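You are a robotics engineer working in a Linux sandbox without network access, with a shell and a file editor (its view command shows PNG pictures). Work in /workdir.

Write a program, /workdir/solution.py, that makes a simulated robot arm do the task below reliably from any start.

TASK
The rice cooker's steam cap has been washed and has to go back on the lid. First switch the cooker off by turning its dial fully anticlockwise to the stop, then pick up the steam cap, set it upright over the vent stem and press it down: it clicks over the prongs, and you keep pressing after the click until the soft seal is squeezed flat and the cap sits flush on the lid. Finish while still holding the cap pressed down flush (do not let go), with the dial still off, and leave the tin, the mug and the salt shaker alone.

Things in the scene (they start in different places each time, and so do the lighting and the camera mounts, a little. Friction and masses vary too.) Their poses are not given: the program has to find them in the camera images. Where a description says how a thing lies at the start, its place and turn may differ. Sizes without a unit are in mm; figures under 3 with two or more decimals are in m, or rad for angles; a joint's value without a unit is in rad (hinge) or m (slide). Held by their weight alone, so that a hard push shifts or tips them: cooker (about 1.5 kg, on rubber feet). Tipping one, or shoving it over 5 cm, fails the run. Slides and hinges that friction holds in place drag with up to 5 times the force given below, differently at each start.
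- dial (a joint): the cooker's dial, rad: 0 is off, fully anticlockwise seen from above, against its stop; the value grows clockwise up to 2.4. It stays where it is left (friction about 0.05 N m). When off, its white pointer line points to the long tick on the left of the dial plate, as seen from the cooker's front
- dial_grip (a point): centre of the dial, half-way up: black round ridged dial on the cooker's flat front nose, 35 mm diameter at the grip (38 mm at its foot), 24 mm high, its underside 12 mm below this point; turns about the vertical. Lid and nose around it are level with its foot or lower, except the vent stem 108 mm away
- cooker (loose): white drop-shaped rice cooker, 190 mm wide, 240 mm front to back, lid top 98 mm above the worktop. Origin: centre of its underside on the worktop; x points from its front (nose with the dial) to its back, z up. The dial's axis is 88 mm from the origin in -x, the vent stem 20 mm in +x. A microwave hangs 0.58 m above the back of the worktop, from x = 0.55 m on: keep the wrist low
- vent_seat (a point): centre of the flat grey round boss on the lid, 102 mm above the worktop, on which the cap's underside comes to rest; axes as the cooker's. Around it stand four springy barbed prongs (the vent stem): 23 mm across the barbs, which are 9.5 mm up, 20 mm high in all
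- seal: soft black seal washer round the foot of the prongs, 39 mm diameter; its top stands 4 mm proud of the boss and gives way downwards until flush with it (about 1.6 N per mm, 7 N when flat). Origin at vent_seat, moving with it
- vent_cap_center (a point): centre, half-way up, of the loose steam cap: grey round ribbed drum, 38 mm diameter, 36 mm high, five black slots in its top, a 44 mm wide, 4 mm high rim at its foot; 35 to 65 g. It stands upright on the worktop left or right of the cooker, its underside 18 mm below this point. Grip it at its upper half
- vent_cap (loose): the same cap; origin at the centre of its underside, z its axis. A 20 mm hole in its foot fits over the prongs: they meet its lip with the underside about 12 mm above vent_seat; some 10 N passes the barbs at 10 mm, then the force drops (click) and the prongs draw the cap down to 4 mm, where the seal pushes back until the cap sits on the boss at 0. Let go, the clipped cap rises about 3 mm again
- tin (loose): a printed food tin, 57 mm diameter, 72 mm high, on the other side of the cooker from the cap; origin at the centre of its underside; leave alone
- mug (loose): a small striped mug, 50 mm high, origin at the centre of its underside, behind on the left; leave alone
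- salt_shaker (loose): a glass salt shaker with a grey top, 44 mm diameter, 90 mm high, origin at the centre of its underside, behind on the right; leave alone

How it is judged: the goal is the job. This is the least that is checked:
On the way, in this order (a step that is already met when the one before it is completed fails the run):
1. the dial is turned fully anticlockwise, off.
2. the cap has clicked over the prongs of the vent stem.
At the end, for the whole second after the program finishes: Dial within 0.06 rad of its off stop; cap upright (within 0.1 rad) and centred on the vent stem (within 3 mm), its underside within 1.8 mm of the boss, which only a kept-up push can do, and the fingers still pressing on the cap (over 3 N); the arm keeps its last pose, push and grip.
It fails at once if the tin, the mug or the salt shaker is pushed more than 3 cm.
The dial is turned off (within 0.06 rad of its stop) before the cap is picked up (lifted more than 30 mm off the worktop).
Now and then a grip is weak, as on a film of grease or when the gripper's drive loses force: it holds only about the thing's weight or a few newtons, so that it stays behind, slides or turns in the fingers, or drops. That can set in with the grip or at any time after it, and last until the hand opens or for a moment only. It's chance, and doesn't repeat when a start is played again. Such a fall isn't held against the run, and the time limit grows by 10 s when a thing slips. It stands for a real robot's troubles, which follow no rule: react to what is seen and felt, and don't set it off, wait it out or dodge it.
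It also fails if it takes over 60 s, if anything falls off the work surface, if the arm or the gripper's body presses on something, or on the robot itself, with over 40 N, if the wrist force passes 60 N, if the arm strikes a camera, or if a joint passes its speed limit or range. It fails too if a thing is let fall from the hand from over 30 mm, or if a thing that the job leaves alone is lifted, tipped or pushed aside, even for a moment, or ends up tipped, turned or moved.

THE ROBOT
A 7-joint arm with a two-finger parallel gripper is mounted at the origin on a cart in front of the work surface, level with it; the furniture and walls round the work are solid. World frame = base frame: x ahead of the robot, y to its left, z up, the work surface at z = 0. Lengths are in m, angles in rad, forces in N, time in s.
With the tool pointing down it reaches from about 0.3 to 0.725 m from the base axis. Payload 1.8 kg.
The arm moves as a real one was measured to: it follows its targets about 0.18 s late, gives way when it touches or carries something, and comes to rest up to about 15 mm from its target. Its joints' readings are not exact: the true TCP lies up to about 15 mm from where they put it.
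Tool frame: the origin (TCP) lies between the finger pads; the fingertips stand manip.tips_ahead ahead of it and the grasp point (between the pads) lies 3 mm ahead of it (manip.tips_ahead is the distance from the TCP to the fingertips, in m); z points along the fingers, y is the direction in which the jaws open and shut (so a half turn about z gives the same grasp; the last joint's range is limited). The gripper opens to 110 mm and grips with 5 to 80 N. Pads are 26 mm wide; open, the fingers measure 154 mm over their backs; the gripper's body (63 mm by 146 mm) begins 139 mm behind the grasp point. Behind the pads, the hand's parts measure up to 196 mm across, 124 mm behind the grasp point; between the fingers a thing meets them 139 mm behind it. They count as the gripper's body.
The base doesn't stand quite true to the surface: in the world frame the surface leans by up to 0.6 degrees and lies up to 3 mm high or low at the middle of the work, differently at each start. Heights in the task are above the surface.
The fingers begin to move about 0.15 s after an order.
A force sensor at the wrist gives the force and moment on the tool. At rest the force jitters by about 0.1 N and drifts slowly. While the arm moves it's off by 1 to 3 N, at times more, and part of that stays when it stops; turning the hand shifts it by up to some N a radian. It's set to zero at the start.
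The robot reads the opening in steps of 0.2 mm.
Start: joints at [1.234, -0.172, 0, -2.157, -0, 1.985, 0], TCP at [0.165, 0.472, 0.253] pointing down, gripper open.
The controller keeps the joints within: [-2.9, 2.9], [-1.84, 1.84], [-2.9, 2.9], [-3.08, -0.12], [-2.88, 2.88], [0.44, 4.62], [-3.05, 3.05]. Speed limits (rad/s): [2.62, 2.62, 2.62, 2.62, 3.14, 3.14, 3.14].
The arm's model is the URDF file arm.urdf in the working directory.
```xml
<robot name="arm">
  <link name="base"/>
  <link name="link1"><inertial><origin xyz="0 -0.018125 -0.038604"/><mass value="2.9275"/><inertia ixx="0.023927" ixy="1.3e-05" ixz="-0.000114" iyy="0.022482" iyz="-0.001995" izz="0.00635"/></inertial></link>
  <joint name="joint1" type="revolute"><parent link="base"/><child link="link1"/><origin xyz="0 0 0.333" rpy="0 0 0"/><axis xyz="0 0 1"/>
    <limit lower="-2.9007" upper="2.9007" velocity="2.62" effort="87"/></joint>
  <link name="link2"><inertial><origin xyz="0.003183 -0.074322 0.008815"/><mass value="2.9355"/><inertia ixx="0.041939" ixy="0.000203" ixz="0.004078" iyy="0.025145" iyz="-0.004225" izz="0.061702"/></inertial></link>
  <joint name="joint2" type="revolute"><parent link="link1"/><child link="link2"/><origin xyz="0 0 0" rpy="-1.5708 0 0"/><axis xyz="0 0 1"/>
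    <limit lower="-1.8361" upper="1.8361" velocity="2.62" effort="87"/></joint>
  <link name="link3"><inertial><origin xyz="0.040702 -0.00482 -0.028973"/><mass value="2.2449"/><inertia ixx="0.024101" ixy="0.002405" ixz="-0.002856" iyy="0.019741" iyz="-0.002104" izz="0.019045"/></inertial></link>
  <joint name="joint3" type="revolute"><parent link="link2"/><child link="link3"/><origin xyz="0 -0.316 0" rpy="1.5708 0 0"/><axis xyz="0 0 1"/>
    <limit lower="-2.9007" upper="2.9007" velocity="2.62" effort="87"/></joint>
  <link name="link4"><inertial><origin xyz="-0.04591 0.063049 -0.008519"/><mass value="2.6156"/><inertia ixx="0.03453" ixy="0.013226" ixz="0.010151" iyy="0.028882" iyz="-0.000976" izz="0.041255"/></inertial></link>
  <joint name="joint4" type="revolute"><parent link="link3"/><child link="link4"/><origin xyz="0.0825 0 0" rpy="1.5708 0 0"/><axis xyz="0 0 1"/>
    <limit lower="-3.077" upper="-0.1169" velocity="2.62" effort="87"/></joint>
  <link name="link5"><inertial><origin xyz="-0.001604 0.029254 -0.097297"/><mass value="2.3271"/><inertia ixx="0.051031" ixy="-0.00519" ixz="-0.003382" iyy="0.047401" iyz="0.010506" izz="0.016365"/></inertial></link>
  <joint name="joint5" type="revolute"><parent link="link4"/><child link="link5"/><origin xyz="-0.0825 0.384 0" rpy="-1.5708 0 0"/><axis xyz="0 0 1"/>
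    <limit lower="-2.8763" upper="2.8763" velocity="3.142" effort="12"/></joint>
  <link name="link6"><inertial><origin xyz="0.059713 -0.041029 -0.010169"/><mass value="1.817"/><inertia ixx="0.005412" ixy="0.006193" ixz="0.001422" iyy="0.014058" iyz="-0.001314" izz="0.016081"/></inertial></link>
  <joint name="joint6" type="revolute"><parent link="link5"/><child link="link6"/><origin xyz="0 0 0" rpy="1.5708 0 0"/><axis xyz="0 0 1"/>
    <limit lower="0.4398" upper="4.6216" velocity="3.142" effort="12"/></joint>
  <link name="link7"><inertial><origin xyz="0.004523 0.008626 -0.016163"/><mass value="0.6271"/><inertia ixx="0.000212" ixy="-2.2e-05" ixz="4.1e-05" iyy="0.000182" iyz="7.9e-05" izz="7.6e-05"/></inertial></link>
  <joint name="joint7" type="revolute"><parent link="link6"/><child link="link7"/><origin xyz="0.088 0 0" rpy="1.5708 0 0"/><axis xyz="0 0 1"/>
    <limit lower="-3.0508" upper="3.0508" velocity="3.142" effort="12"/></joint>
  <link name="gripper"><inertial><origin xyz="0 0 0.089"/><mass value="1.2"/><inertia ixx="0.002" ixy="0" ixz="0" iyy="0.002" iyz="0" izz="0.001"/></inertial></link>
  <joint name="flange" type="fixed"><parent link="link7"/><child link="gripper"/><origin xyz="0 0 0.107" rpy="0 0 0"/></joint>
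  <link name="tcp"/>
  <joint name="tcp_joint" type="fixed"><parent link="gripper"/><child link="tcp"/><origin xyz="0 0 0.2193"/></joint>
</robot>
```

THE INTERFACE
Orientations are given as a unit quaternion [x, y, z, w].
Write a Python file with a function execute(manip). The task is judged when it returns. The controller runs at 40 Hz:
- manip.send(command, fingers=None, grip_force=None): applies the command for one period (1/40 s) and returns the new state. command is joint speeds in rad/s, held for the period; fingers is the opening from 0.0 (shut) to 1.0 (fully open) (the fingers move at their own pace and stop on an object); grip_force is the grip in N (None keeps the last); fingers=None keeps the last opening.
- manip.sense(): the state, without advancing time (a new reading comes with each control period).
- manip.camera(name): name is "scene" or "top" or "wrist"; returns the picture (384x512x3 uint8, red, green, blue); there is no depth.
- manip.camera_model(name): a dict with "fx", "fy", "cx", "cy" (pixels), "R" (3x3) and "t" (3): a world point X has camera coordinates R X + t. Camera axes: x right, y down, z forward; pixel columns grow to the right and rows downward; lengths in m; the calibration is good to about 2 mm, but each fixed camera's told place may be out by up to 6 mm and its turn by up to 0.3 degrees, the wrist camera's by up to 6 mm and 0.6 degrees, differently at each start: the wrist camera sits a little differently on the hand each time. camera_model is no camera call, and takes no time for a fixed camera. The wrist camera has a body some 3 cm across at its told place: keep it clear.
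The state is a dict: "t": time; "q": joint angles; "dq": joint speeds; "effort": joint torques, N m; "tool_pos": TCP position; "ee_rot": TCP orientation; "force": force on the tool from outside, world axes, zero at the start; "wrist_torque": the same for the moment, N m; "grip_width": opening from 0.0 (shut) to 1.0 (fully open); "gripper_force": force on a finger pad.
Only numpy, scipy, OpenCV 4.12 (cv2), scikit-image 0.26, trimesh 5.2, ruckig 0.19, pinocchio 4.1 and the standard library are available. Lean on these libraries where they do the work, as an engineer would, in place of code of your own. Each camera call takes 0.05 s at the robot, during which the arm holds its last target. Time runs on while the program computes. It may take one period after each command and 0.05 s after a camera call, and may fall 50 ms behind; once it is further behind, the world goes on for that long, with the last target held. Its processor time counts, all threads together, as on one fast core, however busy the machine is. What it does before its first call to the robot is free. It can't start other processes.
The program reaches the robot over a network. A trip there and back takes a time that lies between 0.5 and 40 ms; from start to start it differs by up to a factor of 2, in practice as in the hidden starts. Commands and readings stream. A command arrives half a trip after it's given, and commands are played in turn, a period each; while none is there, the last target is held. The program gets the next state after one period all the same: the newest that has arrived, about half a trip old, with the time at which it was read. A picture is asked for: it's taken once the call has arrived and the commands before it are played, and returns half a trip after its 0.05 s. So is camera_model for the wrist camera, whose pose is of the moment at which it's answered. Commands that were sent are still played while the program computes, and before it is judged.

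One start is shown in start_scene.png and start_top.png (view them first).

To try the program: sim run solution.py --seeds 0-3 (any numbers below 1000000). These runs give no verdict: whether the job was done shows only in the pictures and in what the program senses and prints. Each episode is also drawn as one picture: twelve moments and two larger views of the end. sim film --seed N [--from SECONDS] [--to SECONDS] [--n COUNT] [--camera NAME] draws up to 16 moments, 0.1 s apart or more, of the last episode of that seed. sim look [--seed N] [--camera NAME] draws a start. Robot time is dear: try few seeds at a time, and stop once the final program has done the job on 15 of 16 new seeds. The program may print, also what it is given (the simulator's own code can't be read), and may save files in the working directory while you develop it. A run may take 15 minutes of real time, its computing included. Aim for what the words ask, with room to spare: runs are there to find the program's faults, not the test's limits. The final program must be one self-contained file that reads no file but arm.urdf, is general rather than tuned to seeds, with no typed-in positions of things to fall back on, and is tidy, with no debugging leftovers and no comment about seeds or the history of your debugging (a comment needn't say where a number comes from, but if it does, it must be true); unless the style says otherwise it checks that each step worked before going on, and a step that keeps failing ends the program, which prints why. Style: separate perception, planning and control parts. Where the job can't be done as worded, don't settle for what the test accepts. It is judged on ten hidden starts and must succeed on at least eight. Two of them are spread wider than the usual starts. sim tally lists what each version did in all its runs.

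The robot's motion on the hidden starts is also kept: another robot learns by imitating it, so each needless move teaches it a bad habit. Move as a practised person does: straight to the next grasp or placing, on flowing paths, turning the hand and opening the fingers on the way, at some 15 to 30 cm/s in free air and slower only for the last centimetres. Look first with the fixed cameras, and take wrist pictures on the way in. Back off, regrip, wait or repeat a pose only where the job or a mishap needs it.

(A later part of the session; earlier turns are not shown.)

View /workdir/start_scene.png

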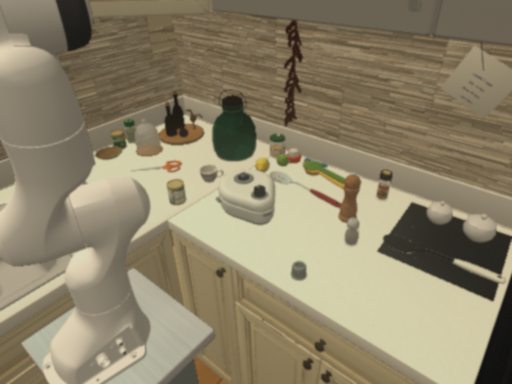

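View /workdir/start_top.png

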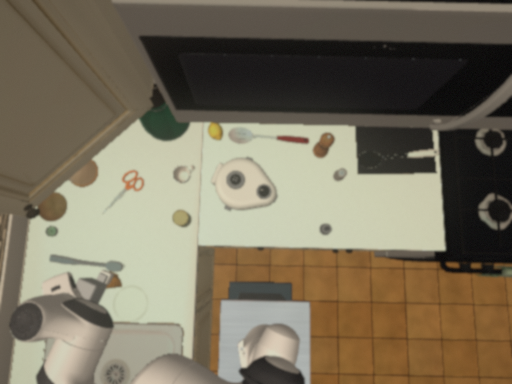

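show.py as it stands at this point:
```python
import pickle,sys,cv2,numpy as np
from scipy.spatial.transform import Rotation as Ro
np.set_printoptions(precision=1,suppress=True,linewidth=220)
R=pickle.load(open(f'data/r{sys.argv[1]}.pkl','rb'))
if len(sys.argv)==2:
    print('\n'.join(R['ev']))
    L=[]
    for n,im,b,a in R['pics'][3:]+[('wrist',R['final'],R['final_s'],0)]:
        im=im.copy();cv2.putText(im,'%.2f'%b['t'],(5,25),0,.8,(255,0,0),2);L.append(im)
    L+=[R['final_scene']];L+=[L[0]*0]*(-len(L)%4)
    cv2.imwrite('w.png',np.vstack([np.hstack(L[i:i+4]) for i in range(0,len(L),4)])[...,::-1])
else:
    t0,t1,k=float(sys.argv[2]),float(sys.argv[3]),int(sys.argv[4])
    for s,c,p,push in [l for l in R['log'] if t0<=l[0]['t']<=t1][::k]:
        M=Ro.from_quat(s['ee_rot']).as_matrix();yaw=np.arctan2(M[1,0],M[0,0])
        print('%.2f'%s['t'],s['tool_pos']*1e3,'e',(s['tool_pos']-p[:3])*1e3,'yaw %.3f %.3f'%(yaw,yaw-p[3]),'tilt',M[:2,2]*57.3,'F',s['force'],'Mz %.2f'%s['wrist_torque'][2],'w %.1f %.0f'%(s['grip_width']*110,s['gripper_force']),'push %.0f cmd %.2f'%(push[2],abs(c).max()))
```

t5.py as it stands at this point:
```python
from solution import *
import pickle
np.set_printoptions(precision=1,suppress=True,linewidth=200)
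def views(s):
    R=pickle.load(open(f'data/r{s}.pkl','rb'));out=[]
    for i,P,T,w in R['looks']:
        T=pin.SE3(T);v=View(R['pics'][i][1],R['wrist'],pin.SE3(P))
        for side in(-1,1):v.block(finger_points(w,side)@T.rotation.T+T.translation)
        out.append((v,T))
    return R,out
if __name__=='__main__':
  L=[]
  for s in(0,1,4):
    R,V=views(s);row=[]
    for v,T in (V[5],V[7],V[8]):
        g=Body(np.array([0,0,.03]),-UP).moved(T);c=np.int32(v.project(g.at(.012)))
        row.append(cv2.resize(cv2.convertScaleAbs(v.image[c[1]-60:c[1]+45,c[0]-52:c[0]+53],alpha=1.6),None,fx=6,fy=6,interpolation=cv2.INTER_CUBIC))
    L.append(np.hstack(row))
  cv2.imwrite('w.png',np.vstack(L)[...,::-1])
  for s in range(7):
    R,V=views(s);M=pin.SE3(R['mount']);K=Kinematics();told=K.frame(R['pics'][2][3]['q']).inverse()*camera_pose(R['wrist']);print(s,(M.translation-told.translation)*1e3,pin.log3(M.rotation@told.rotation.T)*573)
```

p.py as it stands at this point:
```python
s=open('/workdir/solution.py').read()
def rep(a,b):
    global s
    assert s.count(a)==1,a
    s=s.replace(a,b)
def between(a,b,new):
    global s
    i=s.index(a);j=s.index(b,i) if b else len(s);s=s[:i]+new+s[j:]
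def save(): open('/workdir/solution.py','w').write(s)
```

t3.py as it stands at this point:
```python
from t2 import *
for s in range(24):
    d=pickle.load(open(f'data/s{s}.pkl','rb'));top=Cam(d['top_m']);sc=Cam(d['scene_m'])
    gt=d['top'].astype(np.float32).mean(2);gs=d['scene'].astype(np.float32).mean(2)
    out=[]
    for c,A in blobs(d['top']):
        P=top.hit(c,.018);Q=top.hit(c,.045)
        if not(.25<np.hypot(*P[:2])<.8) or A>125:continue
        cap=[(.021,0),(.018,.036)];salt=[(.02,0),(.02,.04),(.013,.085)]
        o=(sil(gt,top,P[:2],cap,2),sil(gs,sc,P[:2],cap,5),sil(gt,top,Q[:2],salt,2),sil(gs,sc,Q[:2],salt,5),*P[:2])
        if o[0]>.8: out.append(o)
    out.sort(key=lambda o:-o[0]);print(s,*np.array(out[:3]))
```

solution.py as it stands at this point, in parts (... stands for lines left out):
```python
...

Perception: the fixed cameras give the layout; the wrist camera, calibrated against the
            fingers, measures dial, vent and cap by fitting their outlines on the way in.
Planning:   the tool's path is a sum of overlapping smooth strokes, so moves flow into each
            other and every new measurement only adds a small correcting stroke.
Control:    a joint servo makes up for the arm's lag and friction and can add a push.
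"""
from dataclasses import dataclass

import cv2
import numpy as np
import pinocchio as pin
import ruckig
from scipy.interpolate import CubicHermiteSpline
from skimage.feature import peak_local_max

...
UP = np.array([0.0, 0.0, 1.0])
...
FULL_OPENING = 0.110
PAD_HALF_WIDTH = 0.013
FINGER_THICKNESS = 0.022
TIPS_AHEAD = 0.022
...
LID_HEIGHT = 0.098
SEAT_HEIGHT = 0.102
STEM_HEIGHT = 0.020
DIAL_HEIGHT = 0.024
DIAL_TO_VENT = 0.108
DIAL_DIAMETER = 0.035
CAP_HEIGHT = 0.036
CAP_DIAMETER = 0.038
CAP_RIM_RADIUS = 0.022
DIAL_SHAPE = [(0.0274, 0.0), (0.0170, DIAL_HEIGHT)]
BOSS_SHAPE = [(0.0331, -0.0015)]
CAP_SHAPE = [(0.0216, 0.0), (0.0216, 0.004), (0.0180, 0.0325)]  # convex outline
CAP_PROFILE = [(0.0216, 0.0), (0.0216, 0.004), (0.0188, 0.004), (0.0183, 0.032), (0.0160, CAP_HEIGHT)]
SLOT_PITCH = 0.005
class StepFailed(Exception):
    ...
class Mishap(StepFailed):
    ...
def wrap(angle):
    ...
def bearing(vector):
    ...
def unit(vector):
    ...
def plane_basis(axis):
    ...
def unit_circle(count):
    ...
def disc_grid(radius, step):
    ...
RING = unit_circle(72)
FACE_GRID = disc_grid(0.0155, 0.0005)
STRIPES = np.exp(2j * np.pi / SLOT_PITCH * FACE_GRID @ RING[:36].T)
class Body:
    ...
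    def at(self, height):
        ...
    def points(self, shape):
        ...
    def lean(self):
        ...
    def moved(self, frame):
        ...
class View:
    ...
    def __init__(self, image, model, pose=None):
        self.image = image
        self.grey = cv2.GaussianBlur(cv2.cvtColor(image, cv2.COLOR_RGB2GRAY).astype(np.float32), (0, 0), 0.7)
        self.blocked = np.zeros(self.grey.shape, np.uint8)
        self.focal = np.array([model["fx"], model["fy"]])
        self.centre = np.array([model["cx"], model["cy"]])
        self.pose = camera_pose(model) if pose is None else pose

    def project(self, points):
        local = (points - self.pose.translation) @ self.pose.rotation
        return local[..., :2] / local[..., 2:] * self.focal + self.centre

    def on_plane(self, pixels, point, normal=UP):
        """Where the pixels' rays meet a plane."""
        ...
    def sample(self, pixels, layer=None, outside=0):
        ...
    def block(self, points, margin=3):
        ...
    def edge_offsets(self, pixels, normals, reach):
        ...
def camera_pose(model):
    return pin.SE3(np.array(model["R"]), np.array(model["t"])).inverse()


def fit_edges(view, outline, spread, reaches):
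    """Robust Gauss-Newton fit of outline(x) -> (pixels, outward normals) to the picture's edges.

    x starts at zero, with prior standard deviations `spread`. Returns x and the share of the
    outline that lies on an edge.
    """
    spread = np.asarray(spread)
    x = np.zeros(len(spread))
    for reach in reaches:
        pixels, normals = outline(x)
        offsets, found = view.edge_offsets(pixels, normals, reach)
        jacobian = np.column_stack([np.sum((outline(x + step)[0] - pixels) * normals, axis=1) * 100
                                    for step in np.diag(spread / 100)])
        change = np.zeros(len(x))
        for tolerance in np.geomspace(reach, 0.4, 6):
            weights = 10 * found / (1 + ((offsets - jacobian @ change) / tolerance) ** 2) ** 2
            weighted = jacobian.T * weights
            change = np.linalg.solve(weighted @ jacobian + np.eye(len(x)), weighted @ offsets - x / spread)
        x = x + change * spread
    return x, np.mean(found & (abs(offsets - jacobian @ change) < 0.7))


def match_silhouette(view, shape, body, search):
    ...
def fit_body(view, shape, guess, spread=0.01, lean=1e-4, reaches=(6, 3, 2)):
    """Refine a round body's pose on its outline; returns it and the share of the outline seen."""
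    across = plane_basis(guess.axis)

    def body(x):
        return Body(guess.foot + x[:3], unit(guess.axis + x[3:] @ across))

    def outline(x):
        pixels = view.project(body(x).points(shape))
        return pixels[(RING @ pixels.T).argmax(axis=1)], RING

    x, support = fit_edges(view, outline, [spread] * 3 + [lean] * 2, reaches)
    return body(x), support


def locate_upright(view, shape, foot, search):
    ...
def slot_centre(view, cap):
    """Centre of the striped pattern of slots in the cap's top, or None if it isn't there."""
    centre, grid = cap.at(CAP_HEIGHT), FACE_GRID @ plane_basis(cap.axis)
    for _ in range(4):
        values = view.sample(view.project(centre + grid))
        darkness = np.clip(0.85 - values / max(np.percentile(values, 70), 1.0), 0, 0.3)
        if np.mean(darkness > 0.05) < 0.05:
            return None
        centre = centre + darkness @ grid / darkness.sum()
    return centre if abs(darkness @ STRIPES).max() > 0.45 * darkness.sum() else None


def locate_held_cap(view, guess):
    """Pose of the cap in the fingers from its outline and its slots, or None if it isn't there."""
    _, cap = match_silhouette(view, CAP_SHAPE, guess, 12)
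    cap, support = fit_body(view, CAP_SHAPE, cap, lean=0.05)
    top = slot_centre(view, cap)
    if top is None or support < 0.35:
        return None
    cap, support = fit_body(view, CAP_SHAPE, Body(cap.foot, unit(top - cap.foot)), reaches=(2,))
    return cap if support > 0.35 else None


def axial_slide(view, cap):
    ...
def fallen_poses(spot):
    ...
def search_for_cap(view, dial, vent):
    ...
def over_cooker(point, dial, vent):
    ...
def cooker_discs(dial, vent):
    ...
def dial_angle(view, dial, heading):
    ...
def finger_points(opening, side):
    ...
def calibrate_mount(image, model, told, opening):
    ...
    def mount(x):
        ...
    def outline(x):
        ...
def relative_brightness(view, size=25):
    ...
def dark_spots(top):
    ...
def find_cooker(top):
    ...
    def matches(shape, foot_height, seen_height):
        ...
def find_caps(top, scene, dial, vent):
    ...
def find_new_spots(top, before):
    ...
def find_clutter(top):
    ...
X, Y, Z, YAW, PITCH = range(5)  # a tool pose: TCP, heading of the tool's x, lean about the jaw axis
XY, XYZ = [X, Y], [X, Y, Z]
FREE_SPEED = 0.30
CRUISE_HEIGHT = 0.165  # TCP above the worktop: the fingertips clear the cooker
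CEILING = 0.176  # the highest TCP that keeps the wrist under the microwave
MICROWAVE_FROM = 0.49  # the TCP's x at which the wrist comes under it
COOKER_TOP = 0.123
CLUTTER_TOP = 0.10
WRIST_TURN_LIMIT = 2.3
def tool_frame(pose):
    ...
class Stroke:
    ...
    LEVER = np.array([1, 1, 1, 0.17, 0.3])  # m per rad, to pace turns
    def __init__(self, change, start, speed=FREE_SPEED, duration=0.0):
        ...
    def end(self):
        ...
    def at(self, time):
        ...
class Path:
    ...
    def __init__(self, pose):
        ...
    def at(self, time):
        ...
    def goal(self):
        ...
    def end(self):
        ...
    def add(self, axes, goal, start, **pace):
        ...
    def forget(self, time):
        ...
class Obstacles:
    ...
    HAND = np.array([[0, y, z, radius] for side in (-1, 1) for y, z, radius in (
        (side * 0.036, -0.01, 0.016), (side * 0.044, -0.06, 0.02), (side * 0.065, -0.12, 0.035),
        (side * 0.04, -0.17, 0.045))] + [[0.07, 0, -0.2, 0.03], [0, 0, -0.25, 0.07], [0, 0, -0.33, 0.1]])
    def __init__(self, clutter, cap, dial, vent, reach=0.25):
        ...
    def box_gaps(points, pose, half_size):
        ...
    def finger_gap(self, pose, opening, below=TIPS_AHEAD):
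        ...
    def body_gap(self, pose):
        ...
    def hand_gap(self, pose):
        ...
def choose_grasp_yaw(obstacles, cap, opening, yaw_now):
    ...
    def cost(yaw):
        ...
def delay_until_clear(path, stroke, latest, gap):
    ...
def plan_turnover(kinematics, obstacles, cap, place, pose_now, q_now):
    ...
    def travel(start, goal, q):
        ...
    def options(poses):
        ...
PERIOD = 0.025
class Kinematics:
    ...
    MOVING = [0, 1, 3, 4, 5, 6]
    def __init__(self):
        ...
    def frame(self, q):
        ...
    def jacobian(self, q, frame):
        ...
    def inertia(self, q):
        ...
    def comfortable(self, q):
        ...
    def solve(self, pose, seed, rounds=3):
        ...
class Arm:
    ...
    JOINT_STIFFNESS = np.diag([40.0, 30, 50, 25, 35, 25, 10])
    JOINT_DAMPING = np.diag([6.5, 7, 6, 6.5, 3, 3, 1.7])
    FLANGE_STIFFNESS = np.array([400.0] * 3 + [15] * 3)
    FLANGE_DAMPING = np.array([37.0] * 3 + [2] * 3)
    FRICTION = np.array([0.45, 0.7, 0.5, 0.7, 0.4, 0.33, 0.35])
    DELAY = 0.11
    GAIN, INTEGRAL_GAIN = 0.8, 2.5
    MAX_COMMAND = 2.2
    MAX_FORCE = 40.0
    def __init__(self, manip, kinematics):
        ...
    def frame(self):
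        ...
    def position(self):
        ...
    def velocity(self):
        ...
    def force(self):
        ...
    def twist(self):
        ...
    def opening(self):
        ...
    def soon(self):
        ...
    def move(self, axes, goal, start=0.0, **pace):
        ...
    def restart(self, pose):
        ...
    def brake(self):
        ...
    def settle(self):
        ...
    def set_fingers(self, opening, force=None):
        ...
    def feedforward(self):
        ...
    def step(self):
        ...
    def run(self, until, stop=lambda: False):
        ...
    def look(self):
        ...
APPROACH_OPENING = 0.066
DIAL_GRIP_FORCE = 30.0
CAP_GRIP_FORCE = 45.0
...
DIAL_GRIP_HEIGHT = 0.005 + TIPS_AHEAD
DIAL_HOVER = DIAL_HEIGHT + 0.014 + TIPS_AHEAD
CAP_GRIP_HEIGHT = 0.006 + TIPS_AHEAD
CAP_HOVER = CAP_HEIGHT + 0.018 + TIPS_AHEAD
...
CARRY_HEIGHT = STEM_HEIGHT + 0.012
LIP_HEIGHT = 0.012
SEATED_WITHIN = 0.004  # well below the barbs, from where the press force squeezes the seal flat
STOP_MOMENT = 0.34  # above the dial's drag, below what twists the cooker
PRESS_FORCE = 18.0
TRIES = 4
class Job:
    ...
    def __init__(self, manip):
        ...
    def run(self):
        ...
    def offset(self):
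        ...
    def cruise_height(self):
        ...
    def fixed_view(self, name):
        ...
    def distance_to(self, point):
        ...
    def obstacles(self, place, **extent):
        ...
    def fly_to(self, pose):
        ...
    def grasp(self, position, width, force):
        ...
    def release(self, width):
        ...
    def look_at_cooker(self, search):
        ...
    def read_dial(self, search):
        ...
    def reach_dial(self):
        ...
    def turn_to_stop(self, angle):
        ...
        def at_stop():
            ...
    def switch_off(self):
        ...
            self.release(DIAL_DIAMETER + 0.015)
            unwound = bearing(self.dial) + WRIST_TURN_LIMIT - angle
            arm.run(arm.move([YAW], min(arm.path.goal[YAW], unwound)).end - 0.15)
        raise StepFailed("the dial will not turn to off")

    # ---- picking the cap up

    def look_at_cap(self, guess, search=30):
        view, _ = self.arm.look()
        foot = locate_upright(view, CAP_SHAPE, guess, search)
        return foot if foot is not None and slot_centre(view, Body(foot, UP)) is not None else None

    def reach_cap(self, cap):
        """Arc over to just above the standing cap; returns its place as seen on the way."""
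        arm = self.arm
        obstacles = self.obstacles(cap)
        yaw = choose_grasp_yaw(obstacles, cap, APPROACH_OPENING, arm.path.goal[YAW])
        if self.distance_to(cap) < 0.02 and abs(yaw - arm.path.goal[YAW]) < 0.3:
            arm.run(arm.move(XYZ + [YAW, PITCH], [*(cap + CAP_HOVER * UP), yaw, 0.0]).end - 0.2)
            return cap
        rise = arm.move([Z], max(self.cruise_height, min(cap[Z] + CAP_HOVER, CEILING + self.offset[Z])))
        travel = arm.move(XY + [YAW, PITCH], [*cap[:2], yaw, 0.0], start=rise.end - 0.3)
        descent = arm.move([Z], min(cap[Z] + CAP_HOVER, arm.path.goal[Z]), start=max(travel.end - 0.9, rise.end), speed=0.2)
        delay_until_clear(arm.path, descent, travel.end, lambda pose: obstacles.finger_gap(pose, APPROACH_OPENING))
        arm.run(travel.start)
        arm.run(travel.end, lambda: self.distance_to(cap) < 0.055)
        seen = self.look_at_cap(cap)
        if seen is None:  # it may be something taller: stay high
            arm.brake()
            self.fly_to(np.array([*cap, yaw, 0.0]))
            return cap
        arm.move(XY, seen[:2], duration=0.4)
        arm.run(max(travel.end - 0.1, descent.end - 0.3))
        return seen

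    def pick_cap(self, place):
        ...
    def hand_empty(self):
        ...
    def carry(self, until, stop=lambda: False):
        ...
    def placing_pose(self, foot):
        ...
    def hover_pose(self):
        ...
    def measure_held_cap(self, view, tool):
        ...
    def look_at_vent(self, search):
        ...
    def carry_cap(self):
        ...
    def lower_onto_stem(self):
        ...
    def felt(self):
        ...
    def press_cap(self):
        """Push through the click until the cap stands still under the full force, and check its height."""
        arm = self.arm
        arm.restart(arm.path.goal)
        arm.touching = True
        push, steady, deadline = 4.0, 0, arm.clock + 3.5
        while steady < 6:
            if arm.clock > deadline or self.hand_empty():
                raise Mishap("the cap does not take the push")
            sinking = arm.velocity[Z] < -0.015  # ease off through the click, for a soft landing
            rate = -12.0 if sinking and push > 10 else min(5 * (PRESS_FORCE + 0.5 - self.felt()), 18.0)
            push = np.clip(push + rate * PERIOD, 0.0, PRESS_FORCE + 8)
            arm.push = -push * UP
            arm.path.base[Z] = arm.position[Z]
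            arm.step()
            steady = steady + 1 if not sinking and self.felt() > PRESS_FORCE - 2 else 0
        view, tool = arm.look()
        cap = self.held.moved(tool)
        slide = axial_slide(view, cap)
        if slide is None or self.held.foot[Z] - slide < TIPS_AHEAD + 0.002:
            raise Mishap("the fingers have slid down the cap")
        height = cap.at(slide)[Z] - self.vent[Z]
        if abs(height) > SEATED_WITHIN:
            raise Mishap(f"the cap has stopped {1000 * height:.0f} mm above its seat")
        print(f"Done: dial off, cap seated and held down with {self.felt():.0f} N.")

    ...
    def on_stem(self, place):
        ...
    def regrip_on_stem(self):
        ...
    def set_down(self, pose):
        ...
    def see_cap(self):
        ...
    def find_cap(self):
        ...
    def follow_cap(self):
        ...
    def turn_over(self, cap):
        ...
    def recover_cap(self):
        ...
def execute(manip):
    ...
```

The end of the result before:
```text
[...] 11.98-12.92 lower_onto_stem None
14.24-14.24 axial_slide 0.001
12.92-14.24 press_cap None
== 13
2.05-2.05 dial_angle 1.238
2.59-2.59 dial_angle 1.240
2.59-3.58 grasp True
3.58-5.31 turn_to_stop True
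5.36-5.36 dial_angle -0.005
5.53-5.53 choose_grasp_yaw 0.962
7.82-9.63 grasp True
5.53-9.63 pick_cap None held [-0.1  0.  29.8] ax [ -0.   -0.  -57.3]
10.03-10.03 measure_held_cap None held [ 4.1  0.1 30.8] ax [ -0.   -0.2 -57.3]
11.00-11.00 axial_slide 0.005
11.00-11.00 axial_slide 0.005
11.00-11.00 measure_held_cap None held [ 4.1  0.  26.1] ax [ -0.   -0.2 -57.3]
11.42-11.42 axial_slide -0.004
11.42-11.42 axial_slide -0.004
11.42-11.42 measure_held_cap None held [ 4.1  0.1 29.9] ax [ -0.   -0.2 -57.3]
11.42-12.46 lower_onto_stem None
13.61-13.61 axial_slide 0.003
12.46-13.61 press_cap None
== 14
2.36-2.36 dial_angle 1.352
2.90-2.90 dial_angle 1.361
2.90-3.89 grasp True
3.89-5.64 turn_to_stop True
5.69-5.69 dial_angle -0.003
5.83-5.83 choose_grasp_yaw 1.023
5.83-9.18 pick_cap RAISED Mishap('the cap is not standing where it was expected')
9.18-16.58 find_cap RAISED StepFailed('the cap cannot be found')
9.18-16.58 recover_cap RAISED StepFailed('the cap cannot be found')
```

```bash
cd /workdir; python show.py 12 | sed -n 14,30p; python show.py 13 | sed -n 14,30p;  python show.py 14 | sed -n 14,40p; cat > t11.py <<'E'
from t5 import *
L=[]
for s,ks in ((12,(3,4,5)),(13,(3,4,6)),(14,(3,4,5))):
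    R,V=views(s);L.append(np.hstack([V[k][0].image for k in ks]))
cv2.imwrite('w.png',np.vstack(L)[...,::-1])
E
python t11.py
```

View /workdir/w.png

```text
5.36-5.36 fit_body [437.1  -1.9 103.3] ax [-0.  -0.  57.3] 0.500
5.36-5.36 fit_body [481.2  96.3 104.5] ax [-0.   0.  57.3] 1.000
5.36-5.36 dial_angle 0.005
5.36-5.36 look_at_cooker 0.005
5.36-5.36 read_dial 0.005
5.36-5.51 release None
0.00-5.51 switch_off None
5.51-5.51 choose_grasp_yaw 1.128
6.88-6.88 fit_body [ 532.4 -211.1    6.4] ax [-0.  -0.  57.3] 0.597
6.88-6.88 look_at_cap None
6.88-8.01 fly_to None
5.51-8.01 reach_cap [ 530.3 -205.7    5.3]
8.01-8.01 fit_body [ 529.6 -213.8    6.5] ax [-0.   0.  57.3] 1.000
8.01-8.01 look_at_cap [ 529.6 -213.8    6.5]
8.01-10.06 grasp True
5.51-10.06 pick_cap None held [-0.2  0.  28.6] ax [  0.   -0.  -57.3]
10.46-10.46 fit_body [ 532.4 -209.5   20.6] ax [-0.7  1.5 57.3] 0.597
5.36-5.36 fit_body [473.7  -6.8 103.9] ax [-0.  -0.  57.3] 0.458
5.36-5.36 fit_body [512.7  93.5 105.2] ax [-0.   0.  57.3] 1.000
5.36-5.36 dial_angle -0.005
5.36-5.36 look_at_cooker -0.005
5.36-5.36 read_dial -0.005
5.36-5.53 release None
0.00-5.53 switch_off None
5.53-5.53 choose_grasp_yaw 0.962
6.75-6.75 fit_body [ 522.3 -177.6    5. ] ax [-0.   0.  57.3] 0.625
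6.75-6.75 look_at_cap None
6.75-7.82 fly_to None
5.53-7.82 reach_cap [ 520.4 -173.6    5.9]
7.82-7.82 fit_body [ 519.8 -179.7    5.2] ax [-0.   0.  57.3] 1.000
7.82-7.82 look_at_cap [ 519.8 -179.7    5.2]
7.82-9.63 grasp True
5.53-9.63 pick_cap None held [-0.1  0.  29.8] ax [ -0.   -0.  -57.3]
10.03-10.03 fit_body [ 522.3 -176.2   16.9] ax [ 0.4  1.4 57.3] 0.611
5.69-5.69 fit_body [603.5 -37.7 105.5] ax [-0.  -0.  57.3] 0.472
5.69-5.69 fit_body [605.5  69.8 104.9] ax [-0.   0.  57.3] 1.000
5.69-5.69 dial_angle -0.003
5.69-5.69 look_at_cooker -0.003
5.69-5.69 read_dial -0.003
5.69-5.83 release None
0.00-5.83 switch_off None
5.83-5.83 choose_grasp_yaw 1.023
8.06-8.06 fit_body [395.9 399.5   7. ] ax [-0.   0.  57.3] 0.986
8.06-8.06 look_at_cap None
8.06-9.18 fly_to None
5.83-9.18 reach_cap [390.7 390.6   7.5]
9.18-9.18 fit_body [398.8 400.1   6.1] ax [-0.   0.  57.3] 0.958
9.18-9.18 look_at_cap None
5.83-9.18 pick_cap RAISED Mishap('the cap is not standing where it was expected')
9.18-9.18 release None
9.18-9.18 see_cap None
9.18-9.33 fly_to None
9.33-9.33 see_cap None
9.33-9.33 follow_cap None
9.33-10.35 fly_to None
10.35-10.35 find_new_spots []
10.35-13.34 fly_to None
13.34-13.34 see_cap None
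13.34-13.34 follow_cap None
13.34-16.58 fly_to None
16.58-16.58 see_cap None
```

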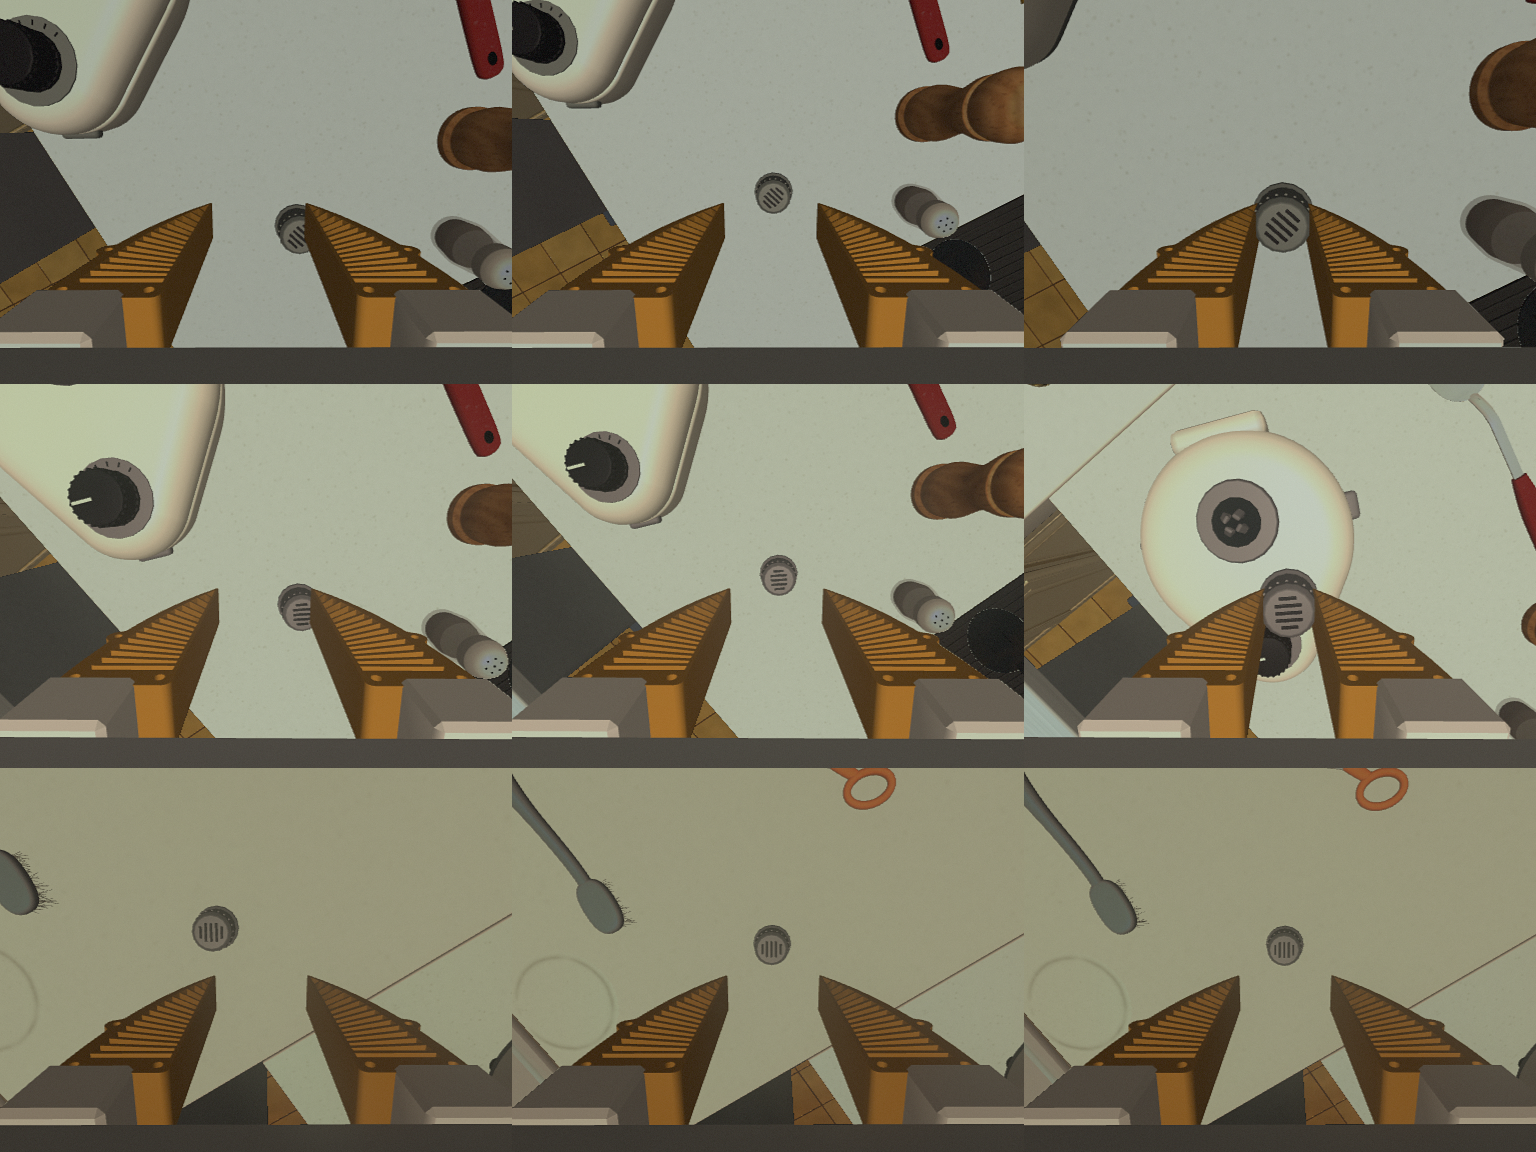

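```bash
cd /workdir; python - <<'E'
from p import *
between('''    for _ in range(4):
        values = view.sample(view.project(centre + grid))''','def locate_held_cap','''    for _ in range(4):
        depth = view.sample(view.project(centre + grid), view.grooves)
        full_depth = np.percentile(depth, 90)
        if full_depth < 6:
            return None
        weights = np.clip(depth / full_depth - 0.35, 0, 0.4)
        centre = centre + weights @ grid / weights.sum()
    return centre if abs(weights @ STRIPES).max() > 0.45 * weights.sum() else None


''')
rep('''    def project(self, points):''','''    @cached_property
    def grooves(self):
        """The depth of thin dark lines."""
        sharp = cv2.cvtColor(self.image, cv2.COLOR_RGB2GRAY).astype(np.float32)
        return cv2.morphologyEx(cv2.GaussianBlur(sharp, (0, 0), 0.5), cv2.MORPH_BLACKHAT, np.ones((5, 5), np.uint8))

    def project(self, points):''')
rep('from dataclasses import dataclass\n','from dataclasses import dataclass\nfrom functools import cached_property\n')
between('    def look_at_cap(self','    def reach_cap','''    def look_at_cap(self, guess):
        """The standing cap's place, if something of its outline stands at the right height there."""
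        view, _ = self.arm.look()
        foot = locate_upright(view, CAP_SHAPE, guess, 30)
        if foot is None or abs(foot[Z] - guess[Z]) > 0.012 and slot_centre(view, Body(foot, UP)) is None:
            return None
        return foot

''')
save()
E
cat > t12.py <<'E'
from t5 import *
import solution as S,time,glob
np.set_printoptions(precision=2,suppress=True,linewidth=250)
g=lambda l:np.array(l.split('[')[1].split(']')[0].split(),float)/1e3
def stats(view,cap):
    centre, grid = cap.at(CAP_HEIGHT), FACE_GRID @ plane_basis(cap.axis)
    for _ in range(4):
        depth = view.sample(view.project(centre + grid), view.grooves);f=np.percentile(depth,90)+1e-6;w=np.clip(depth/f-.35,0,.4)+1e-9;centre=centre+w@grid/w.sum()
    return '%.0f/%.2f'%(f,abs(w@STRIPES).max()/w.sum())
for s in range(15):
    R,V=views(s);ev=[l for l in R['ev'] if 'fit_body' in l];dial,vent=g(ev[4]),g(ev[5]);cap=g(ev[7])
    o=[stats(v,Body(locate_upright(v,CAP_SHAPE,cap,30),UP)) for v,T in V[3:5]]+['vent',stats(V[2][0],Body(vent+.006*UP,UP))]
    if s!=14:
        v,T=V[5];h=locate_held_cap(v,Body(np.array([0,0,.029]),-UP).moved(T)).moved(T.inverse());o+=[stats(v,h.moved(T)),h.foot*1e3,h.axis[:2]*57.3,np.array([axial_slide(v,h.moved(T)) for v,T in V[5:9]])*1e3]
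    # look-alike: the shaker
    d=pickle.load(open(f'data/s{s}.pkl','rb'));top=View(d['top'],d['top_m']);D,Vv=find_cooker(top);C=find_caps(top,View(d['scene'],d['scene_m']),D,Vv)
    if len(C)>1:o+=[[None if (f:=locate_upright(v,CAP_SHAPE,C[1]+dial-D,30)) is None else (f-C[1]-dial+D)*1e3 for v,T in V[2:5]]]
    print(s,*o)
E
python t12.py
```

```text
0 43/0.59 48/0.63 vent 5/0.11 49/0.66 [ 2.92  0.18 24.58] [-0.27 -0.38] [0.2  0.08 0.03 0.51] [None, array([  3.82, -15.35, -15.63]), None]
1 32/0.47 43/0.65 vent 12/0.27 48/0.68 [ 1.47  0.35 25.72] [ 0.19 -1.07] [-0.25 -0.33 -0.18  0.26] [None, array([ -3.22,   8.33, -15.16]), None]
2 32/0.53 52/0.61 vent 4/0.07 52/0.70 [ 1.29 -0.02 25.82] [-0.7   0.19] [-0.   -0.23 -0.17] [None, array([-0.56,  4.78, 25.46]), array([-2.49, 10.85,  2.62])]
3 49/0.58 60/0.59 vent 4/0.10 63/0.64 [ 4.15  0.25 24.91] [-0.06 -0.82] [-0.16 -0.36 -0.23  0.22] [None, array([ 6.28, -2.76, -8.05]), array([  6.99,   5.18, -12.22])]
4 48/0.58 55/0.61 vent 4/0.09 59/0.64 [ 3.63  0.08 24.53] [ 0.3  -0.47] [-0.39 -0.55 -0.55 -0.28] [None, array([ 19.  , -16.14, -23.28]), None]
5 69/0.56 73/0.55 vent 6/0.12 76/0.62 [-1.23 -0.04 27.57] [-1.    0.02] [0.37 0.23 0.14 0.35] [None, None, None]
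6 61/0.59 63/0.62 vent 6/0.18 65/0.67 [-1.16  0.18 26.82] [-0.46 -0.12] [0.04 0.13 0.1  0.48] [None, None, None]
7 28/0.26 58/0.60 vent 6/0.13 61/0.64 [ 1.9   0.11 25.78] [-0.28 -0.56] [-0.09 -0.18 -0.14  0.6 ] [None, None, None]
8 53/0.57 66/0.60 vent 18/0.23 69/0.65 [-0.67  0.32 27.01] [-0.56 -0.64] [0.11 0.03 0.03 0.44] [None, None, None]
9 36/0.46 49/0.54 vent 3/0.11 50/0.67 [-2.66  0.45 30.52] [-1.43 -1.09] [ 0.15  0.15 -0.38 -0.52] [None, None, None]
10 52/0.57 60/0.61 vent 4/0.07 62/0.65 [ 2.01  0.29 29.14] [ 0.51 -0.74] [-0.05  0.04  0.05  0.42] [None, None, None]
11 35/0.61 45/0.58 vent 4/0.12 47/0.64 [-1.84  0.03 31.21] [-1.47  0.18] [1.   0.96 0.83 0.78] [None, None, None]
12 43/0.51 47/0.50 vent 4/0.06 55/0.63 [ 4.89  0.4  27.95] [ 0.81 -1.2 ] [ 0.11 -0.08 -0.09  0.59] [None, array([ 18.23, -14.38, -14.71]), array([ 11.04, -14.13, -15.43])]
13 46/0.58 45/0.50 vent 3/0.07 49/0.64 [ 4.17  0.09 30.35] [ 0.33 -0.55] [ 0.25 -0.18  0.03  3.87] [None, None, None]
14 36/0.44 30/0.41 vent 3/0.08 [None, None, None]
```

```bash
cd /workdir; python show.py 13 11.9 14 2; python - <<'E'
from p import *
rep('''    x starts at zero, with prior standard deviations `spread`. Returns x and the share of the
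    outline that lies on an edge.''','''    x starts at zero, with prior standard deviations `spread`. Returns x and the share of the
    outline in sight that lies on an edge (zero if too little is in sight).''')
rep('''    return x, np.mean(found & (abs(offsets - jacobian @ change) < 0.7))''','''    in_sight = view.sample(pixels, view.blocked, outside=255) == 0
    on_edge = found & (abs(offsets - jacobian @ change) < 0.7)
    return x, on_edge[in_sight].mean() if in_sight.mean() > 0.35 else 0.0''')
rep('''returns it and the share of the outline seen."""''','''returns it and how well the outline fits."""''')
rep('> 0.45 * weights.sum()','> 0.36 * weights.sum()')
rep('TIPS_AHEAD + 0.002:','TIPS_AHEAD + 0.0015:')
save()
E
cat > t13.py <<'E'
from t5 import *
import solution as S
np.set_printoptions(precision=2,suppress=True,linewidth=250)
g=lambda l:np.array(l.split('[')[1].split(']')[0].split(),float)/1e3
def sup(v,sh,p,se=30):
    b=Body(p,UP)
    if se:b=match_silhouette(v,sh,b,se)[1]
    return fit_body(v,sh,b)[1]
P=[]
for s in range(15):
    R,V=views(s);ev=[l for l in R['ev'] if 'fit_body' in l];dial,vent=g(ev[4]),g(ev[5]);cap=g(ev[7])
    d=pickle.load(open(f'data/s{s}.pkl','rb'));top=View(d['top'],d['top_m']);D,Vv=find_cooker(top);C=find_caps(top,View(d['scene'],d['scene_m']),D,Vv)
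    o=['dial',np.array([sup(v,DIAL_SHAPE,dial,k) for (v,T),k in zip(V[:3],(45,15,0))]),'boss',np.array([sup(v,BOSS_SHAPE,vent,0) for v,T in V[:3]]),'cap',np.array([sup(v,CAP_SHAPE,cap) for v,T in V[3:5]]),'salt',np.array([sup(v,CAP_SHAPE,C[-1]+dial-D) for v,T in V[3:5]])]
    if s!=14:
        v,T=V[5];hh=locate_held_cap(v,Body(np.array([0,0,.029]),-UP).moved(T));h=hh.moved(T.inverse());o+=['held %.2f'%fit_body(v,CAP_SHAPE,hh)[1]]
        for v,T in V[6:8]:v.block(h.moved(T).points(CAP_SHAPE))
        o+=[np.array([sup(v,BOSS_SHAPE,vent,k) for (v,T),k in zip(V[6:8],(20,0))])]
        v=V[5][0];gr=FACE_GRID@plane_basis(hh.axis);de=v.sample(v.project(hh.at(.036)+gr),v.grooves);w=np.clip(de/np.percentile(de,90)-.35,0,.4)
        P.append([abs(w@np.exp(2j*np.pi/p*FACE_GRID@RING[:36].T)).max()/w.sum() for p in(.0046,.0048,.005,.0052,.0054)])
    print(s,*o)
print(np.mean(P,0))
E
python t13.py
```

```text
11.91 [513.9  86.9 157.5] e [-1.8 -2.  -1.7] yaw 0.967 0.005 tilt [-0.1 -0. ] F [ 0.5  0.2 -0.7] Mz -0.00 w 33.0 22 push 0 cmd 0.07
11.96 [514.7  87.  155.9] e [-1.  -1.9 -1.5] yaw 0.967 0.005 tilt [-0. -0.] F [ 0.4  0.  -0.6] Mz 0.00 w 33.0 22 push 0 cmd 0.08
12.01 [515.3  87.1 154.5] e [-0.4 -1.8 -1.1] yaw 0.967 0.005 tilt [0. 0.] F [ 0.4  0.4 -0.7] Mz 0.00 w 33.0 22 push 0 cmd 0.09
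12.06 [515.7  87.2 153.2] e [ 0.1 -1.7 -0.7] yaw 0.967 0.005 tilt [0. 0.] F [ 0.2  0.5 -0.3] Mz -0.00 w 33.0 22 push 0 cmd 0.10
12.11 [516.   87.4 152. ] e [ 0.3 -1.5 -0.1] yaw 0.967 0.005 tilt [-0. -0.] F [-0.1  0.8  0.2] Mz 0.01 w 33.0 22 push 0 cmd 0.12
12.16 [516.   87.6 150.9] e [ 0.3 -1.3  0.5] yaw 0.968 0.006 tilt [-0.1 -0. ] F [-0.5  0.9  0.8] Mz 0.01 w 33.0 22 push 0 cmd 0.12
12.21 [515.9  87.9 149.8] e [ 0.2 -1.   1.2] yaw 0.968 0.006 tilt [-0.1 -0. ] F [-0.6  1.   1.9] Mz 0.01 w 33.0 22 push 0 cmd 0.06
12.26 [516.1  88.2 148.9] e [ 0.4 -0.7  2. ] yaw 0.969 0.007 tilt [-0.1 -0. ] F [-0.8  0.9  2.1] Mz 0.01 w 33.1 22 push 0 cmd 0.06
12.31 [516.2  88.4 148.3] e [ 0.6 -0.5  3. ] yaw 0.969 0.007 tilt [-0. -0.] F [-1.1  1.1  2.5] Mz 0.03 w 33.1 22 push 0 cmd 0.11
12.36 [516.3  88.5 148. ] e [ 0.6 -0.3  3.8] yaw 0.969 0.007 tilt [-0. -0.] F [-1.1  1.   2.2] Mz 0.01 w 33.1 22 push 0 cmd 0.07
12.41 [516.3  88.6 147.9] e [ 0.6 -0.3  4.1] yaw 0.970 0.007 tilt [-0.  0.] F [-0.7  1.1  2.3] Mz 0.01 w 33.1 22 push 0 cmd 0.02
12.46 [516.2  88.6 147.9] e [ 0.6 -0.3  4.1] yaw 0.970 0.007 tilt [-0. -0.] F [-0.6  1.1  2.5] Mz 0.01 w 33.1 22 push 0 cmd 0.01
12.51 [516.2  88.5 147.8] e [ 0.5 -0.3 -0. ] yaw 0.969 0.007 tilt [-0. -0.] F [-0.4  0.7  2.5] Mz 0.01 w 33.1 22 push -5 cmd 0.07
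12.56 [516.1  88.5 147.7] e [ 0.4 -0.4 -0.1] yaw 0.969 0.007 tilt [-0. -0.] F [-0.1  0.8  2.5] Mz 0.01 w 33.1 22 push -6 cmd 0.06
12.61 [515.9  88.5 147.4] e [ 0.2 -0.4 -0.2] yaw 0.969 0.007 tilt [-0.1 -0. ] F [0.1 0.6 2.4] Mz 0.01 w 33.1 22 push -7 cmd 0.06
12.66 [515.4  88.4 146.8] e [-0.2 -0.5 -0.4] yaw 0.969 0.007 tilt [-0.1 -0. ] F [0.5 0.3 2.9] Mz 0.01 w 33.1 22 push -8 cmd 0.07
12.71 [514.9  88.3 145.7] e [-0.8 -0.6 -0.6] yaw 0.969 0.007 tilt [-0.3 -0. ] F [1.  0.1 2.5] Mz 0.00 w 33.1 22 push -8 cmd 0.10
12.76 [514.6  88.3 144.9] e [-1.  -0.6 -0.3] yaw 0.969 0.007 tilt [-0.3 -0.1] F [0.6 0.5 6.8] Mz -0.03 w 31.7 45 push -9 cmd 0.11
12.81 [514.6  88.3 144.7] e [-1.  -0.6 -0.1] yaw 0.969 0.007 tilt [-0.3 -0.1] F [0.7 0.4 6.6] Mz -0.00 w 31.5 45 push -10 cmd 0.05
12.86 [514.7  88.3 144.5] e [-1.  -0.6 -0.1] yaw 0.969 0.007 tilt [-0.3 -0.1] F [0.6 0.2 8.1] Mz -0.01 w 31.5 45 push -11 cmd 0.05
12.91 [514.6  88.3 144.2] e [-1.  -0.6 -0.2] yaw 0.969 0.007 tilt [-0.4 -0.1] F [1.4 0.3 5.2] Mz -0.01 w 31.5 45 push -12 cmd 0.05
12.96 [514.4  88.2 142.7] e [-1.3 -0.7 -1. ] yaw 0.969 0.006 tilt [-0.4 -0.1] F [2.2 1.7 3.7] Mz -0.02 w 31.5 45 push -11 cmd 0.06
13.01 [514.3  88.2 140. ] e [-1.4 -0.7 -1.4] yaw 0.969 0.006 tilt [-0.5 -0.1] F [2.7 1.9 0.1] Mz -0.03 w 31.5 45 push -11 cmd 0.12
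13.06 [514.   88.2 136.5] e [-1.6 -0.6 -1.8] yaw 0.969 0.007 tilt [-0.6 -0.1] F [1.5 0.9 3.5] Mz -0.00 w 31.5 45 push -10 cmd 0.21
13.11 [514.4  88.5 134.1] e [-1.3 -0.4 -0.8] yaw 0.969 0.007 tilt [-0.6 -0.1] F [-3.2  1.7 20.3] Mz 0.02 w 31.5 47 push -10 cmd 0.21
13.16 [514.4  88.8 134.3] e [-1.2 -0.1  0.1] yaw 0.969 0.007 tilt [-0.6 -0.1] F [-3.  -0.7 10.7] Mz 0.01 w 31.5 47 push -11 cmd 0.04
13.21 [514.3  88.7 134.2] e [-1.3 -0.2 -0. ] yaw 0.969 0.007 tilt [-0.6 -0.1] F [-2.4 -0.3 12.4] Mz 0.02 w 31.5 47 push -12 cmd 0.06
13.26 [514.3  88.7 134.2] e [-1.4 -0.2 -0. ] yaw 0.969 0.007 tilt [-0.6 -0.1] F [-2.2 -0.5 12.8] Mz 0.01 w 31.5 47 push -12 cmd 0.05
13.31 [514.3  88.7 134.2] e [-1.4 -0.2 -0. ] yaw 0.969 0.007 tilt [-0.6 -0.1] F [-1.7 -0.2 13.5] Mz 0.03 w 31.5 47 push -13 cmd 0.05
13.36 [514.2  88.7 134.1] e [-1.5 -0.2 -0. ] yaw 0.969 0.007 tilt [-0.6 -0.1] F [-1.7 -0.2 14. ] Mz 0.02 w 31.5 47 push -14 cmd 0.05
13.41 [514.2  88.7 134.1] e [-1.5 -0.2 -0. ] yaw 0.969 0.007 tilt [-0.6 -0.1] F [-1.5 -0.2 14.5] Mz 0.02 w 31.5 47 push -15 cmd 0.05
13.46 [514.1  88.7 134. ] e [-1.5 -0.2 -0. ] yaw 0.969 0.007 tilt [-0.6 -0.1] F [-1.5 -0.  15.4] Mz 0.01 w 31.5 47 push -16 cmd 0.05
13.51 [514.1  88.7 134. ] e [-1.6 -0.2 -0. ] yaw 0.969 0.007 tilt [-0.6 -0.1] F [-1.7 -0.1 16.5] Mz 0.03 w 31.5 47 push -17 cmd 0.04
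13.56 [514.1  88.7 133.9] e [-1.6 -0.2 -0. ] yaw 0.969 0.007 tilt [-0.6 -0.1] F [-1.8  0.1 17.2] Mz 0.01 w 31.5 47 push -17 cmd 0.03
13.61 [514.1  88.7 133.9] e [-1.6 -0.2 -0. ] yaw 0.969 0.007 tilt [-0.6 -0.1] F [-1.8  0.2 17.7] Mz 0.01 w 31.5 47 push -18 cmd 0.02
0 dial [0.96 0.97 0.92] boss [0.12 1.   1.  ] cap [1.   0.99] salt [0.39 0.33] held 1.00 [1. 1.]
1 dial [0.97 0.99 0.89] boss [1. 1. 1.] cap [1.   0.99] salt [0.52 0.  ] held 1.00 [1.   0.97]
2 dial [0.9  1.   0.92] boss [0.99 1.   1.  ] cap [1. 1.] salt [0.75 0.5 ] held 1.00 [1. 1.]
3 dial [0.94 0.92 0.95] boss [1. 0. 1.] cap [1.   0.97] salt [0.39 0.48] held 1.00 [1. 1.]
4 dial [1. 1. 1.] boss [0.15 1.   1.  ] cap [1. 1.] salt [0.42 0.29] held 1.00 [1. 1.]
5 dial [0.89 0.92 0.89] boss [1. 1. 1.] cap [1.   0.97] salt [0. 0.] held 0.97 [1. 1.]
6 dial [0.93 1.   0.97] boss [1. 1. 1.] cap [1.   0.99] salt [0. 0.] held 1.00 [1. 1.]
7 dial [0.93 0.99 0.92] boss [0.12 1.   1.  ] cap [1.   0.97] salt [0.28 0.33] held 1.00 [1. 1.]
8 dial [0.83 0.96 0.87] boss [0.99 0.   1.  ] cap [1. 1.] salt [0. 0.] held 1.00 [1. 1.]
9 dial [0.76 0.93 0.89] boss [0.99 1.   1.  ] cap [0.92 1.  ] salt [0. 0.] held 1.00 [0. 1.]
10 dial [0.94 1.   0.95] boss [1. 1. 1.] cap [1. 1.] salt [0.35 0.  ] held 1.00 [1. 1.]
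11 dial [0.57 0.89 0.89] boss [0.36 0.85 0.99] cap [0.55 0.96] salt [0. 0.] held 1.00 [0.56 1.  ]
12 dial [0.93 1.   0.95] boss [1. 1. 1.] cap [1. 1.] salt [0.51 0.38] held 1.00 [1. 1.]
13 dial [0.96 1.   0.92] boss [1.   0.98 1.  ] cap [1. 1.] salt [0.42 0.24] held 1.00 [1. 1.]
14 dial [0.96 0.99 0.95] boss [1. 1. 1.] cap [0.99 0.97] salt [0. 0.]
[0.6  0.66 0.65 0.58 0.47]
```

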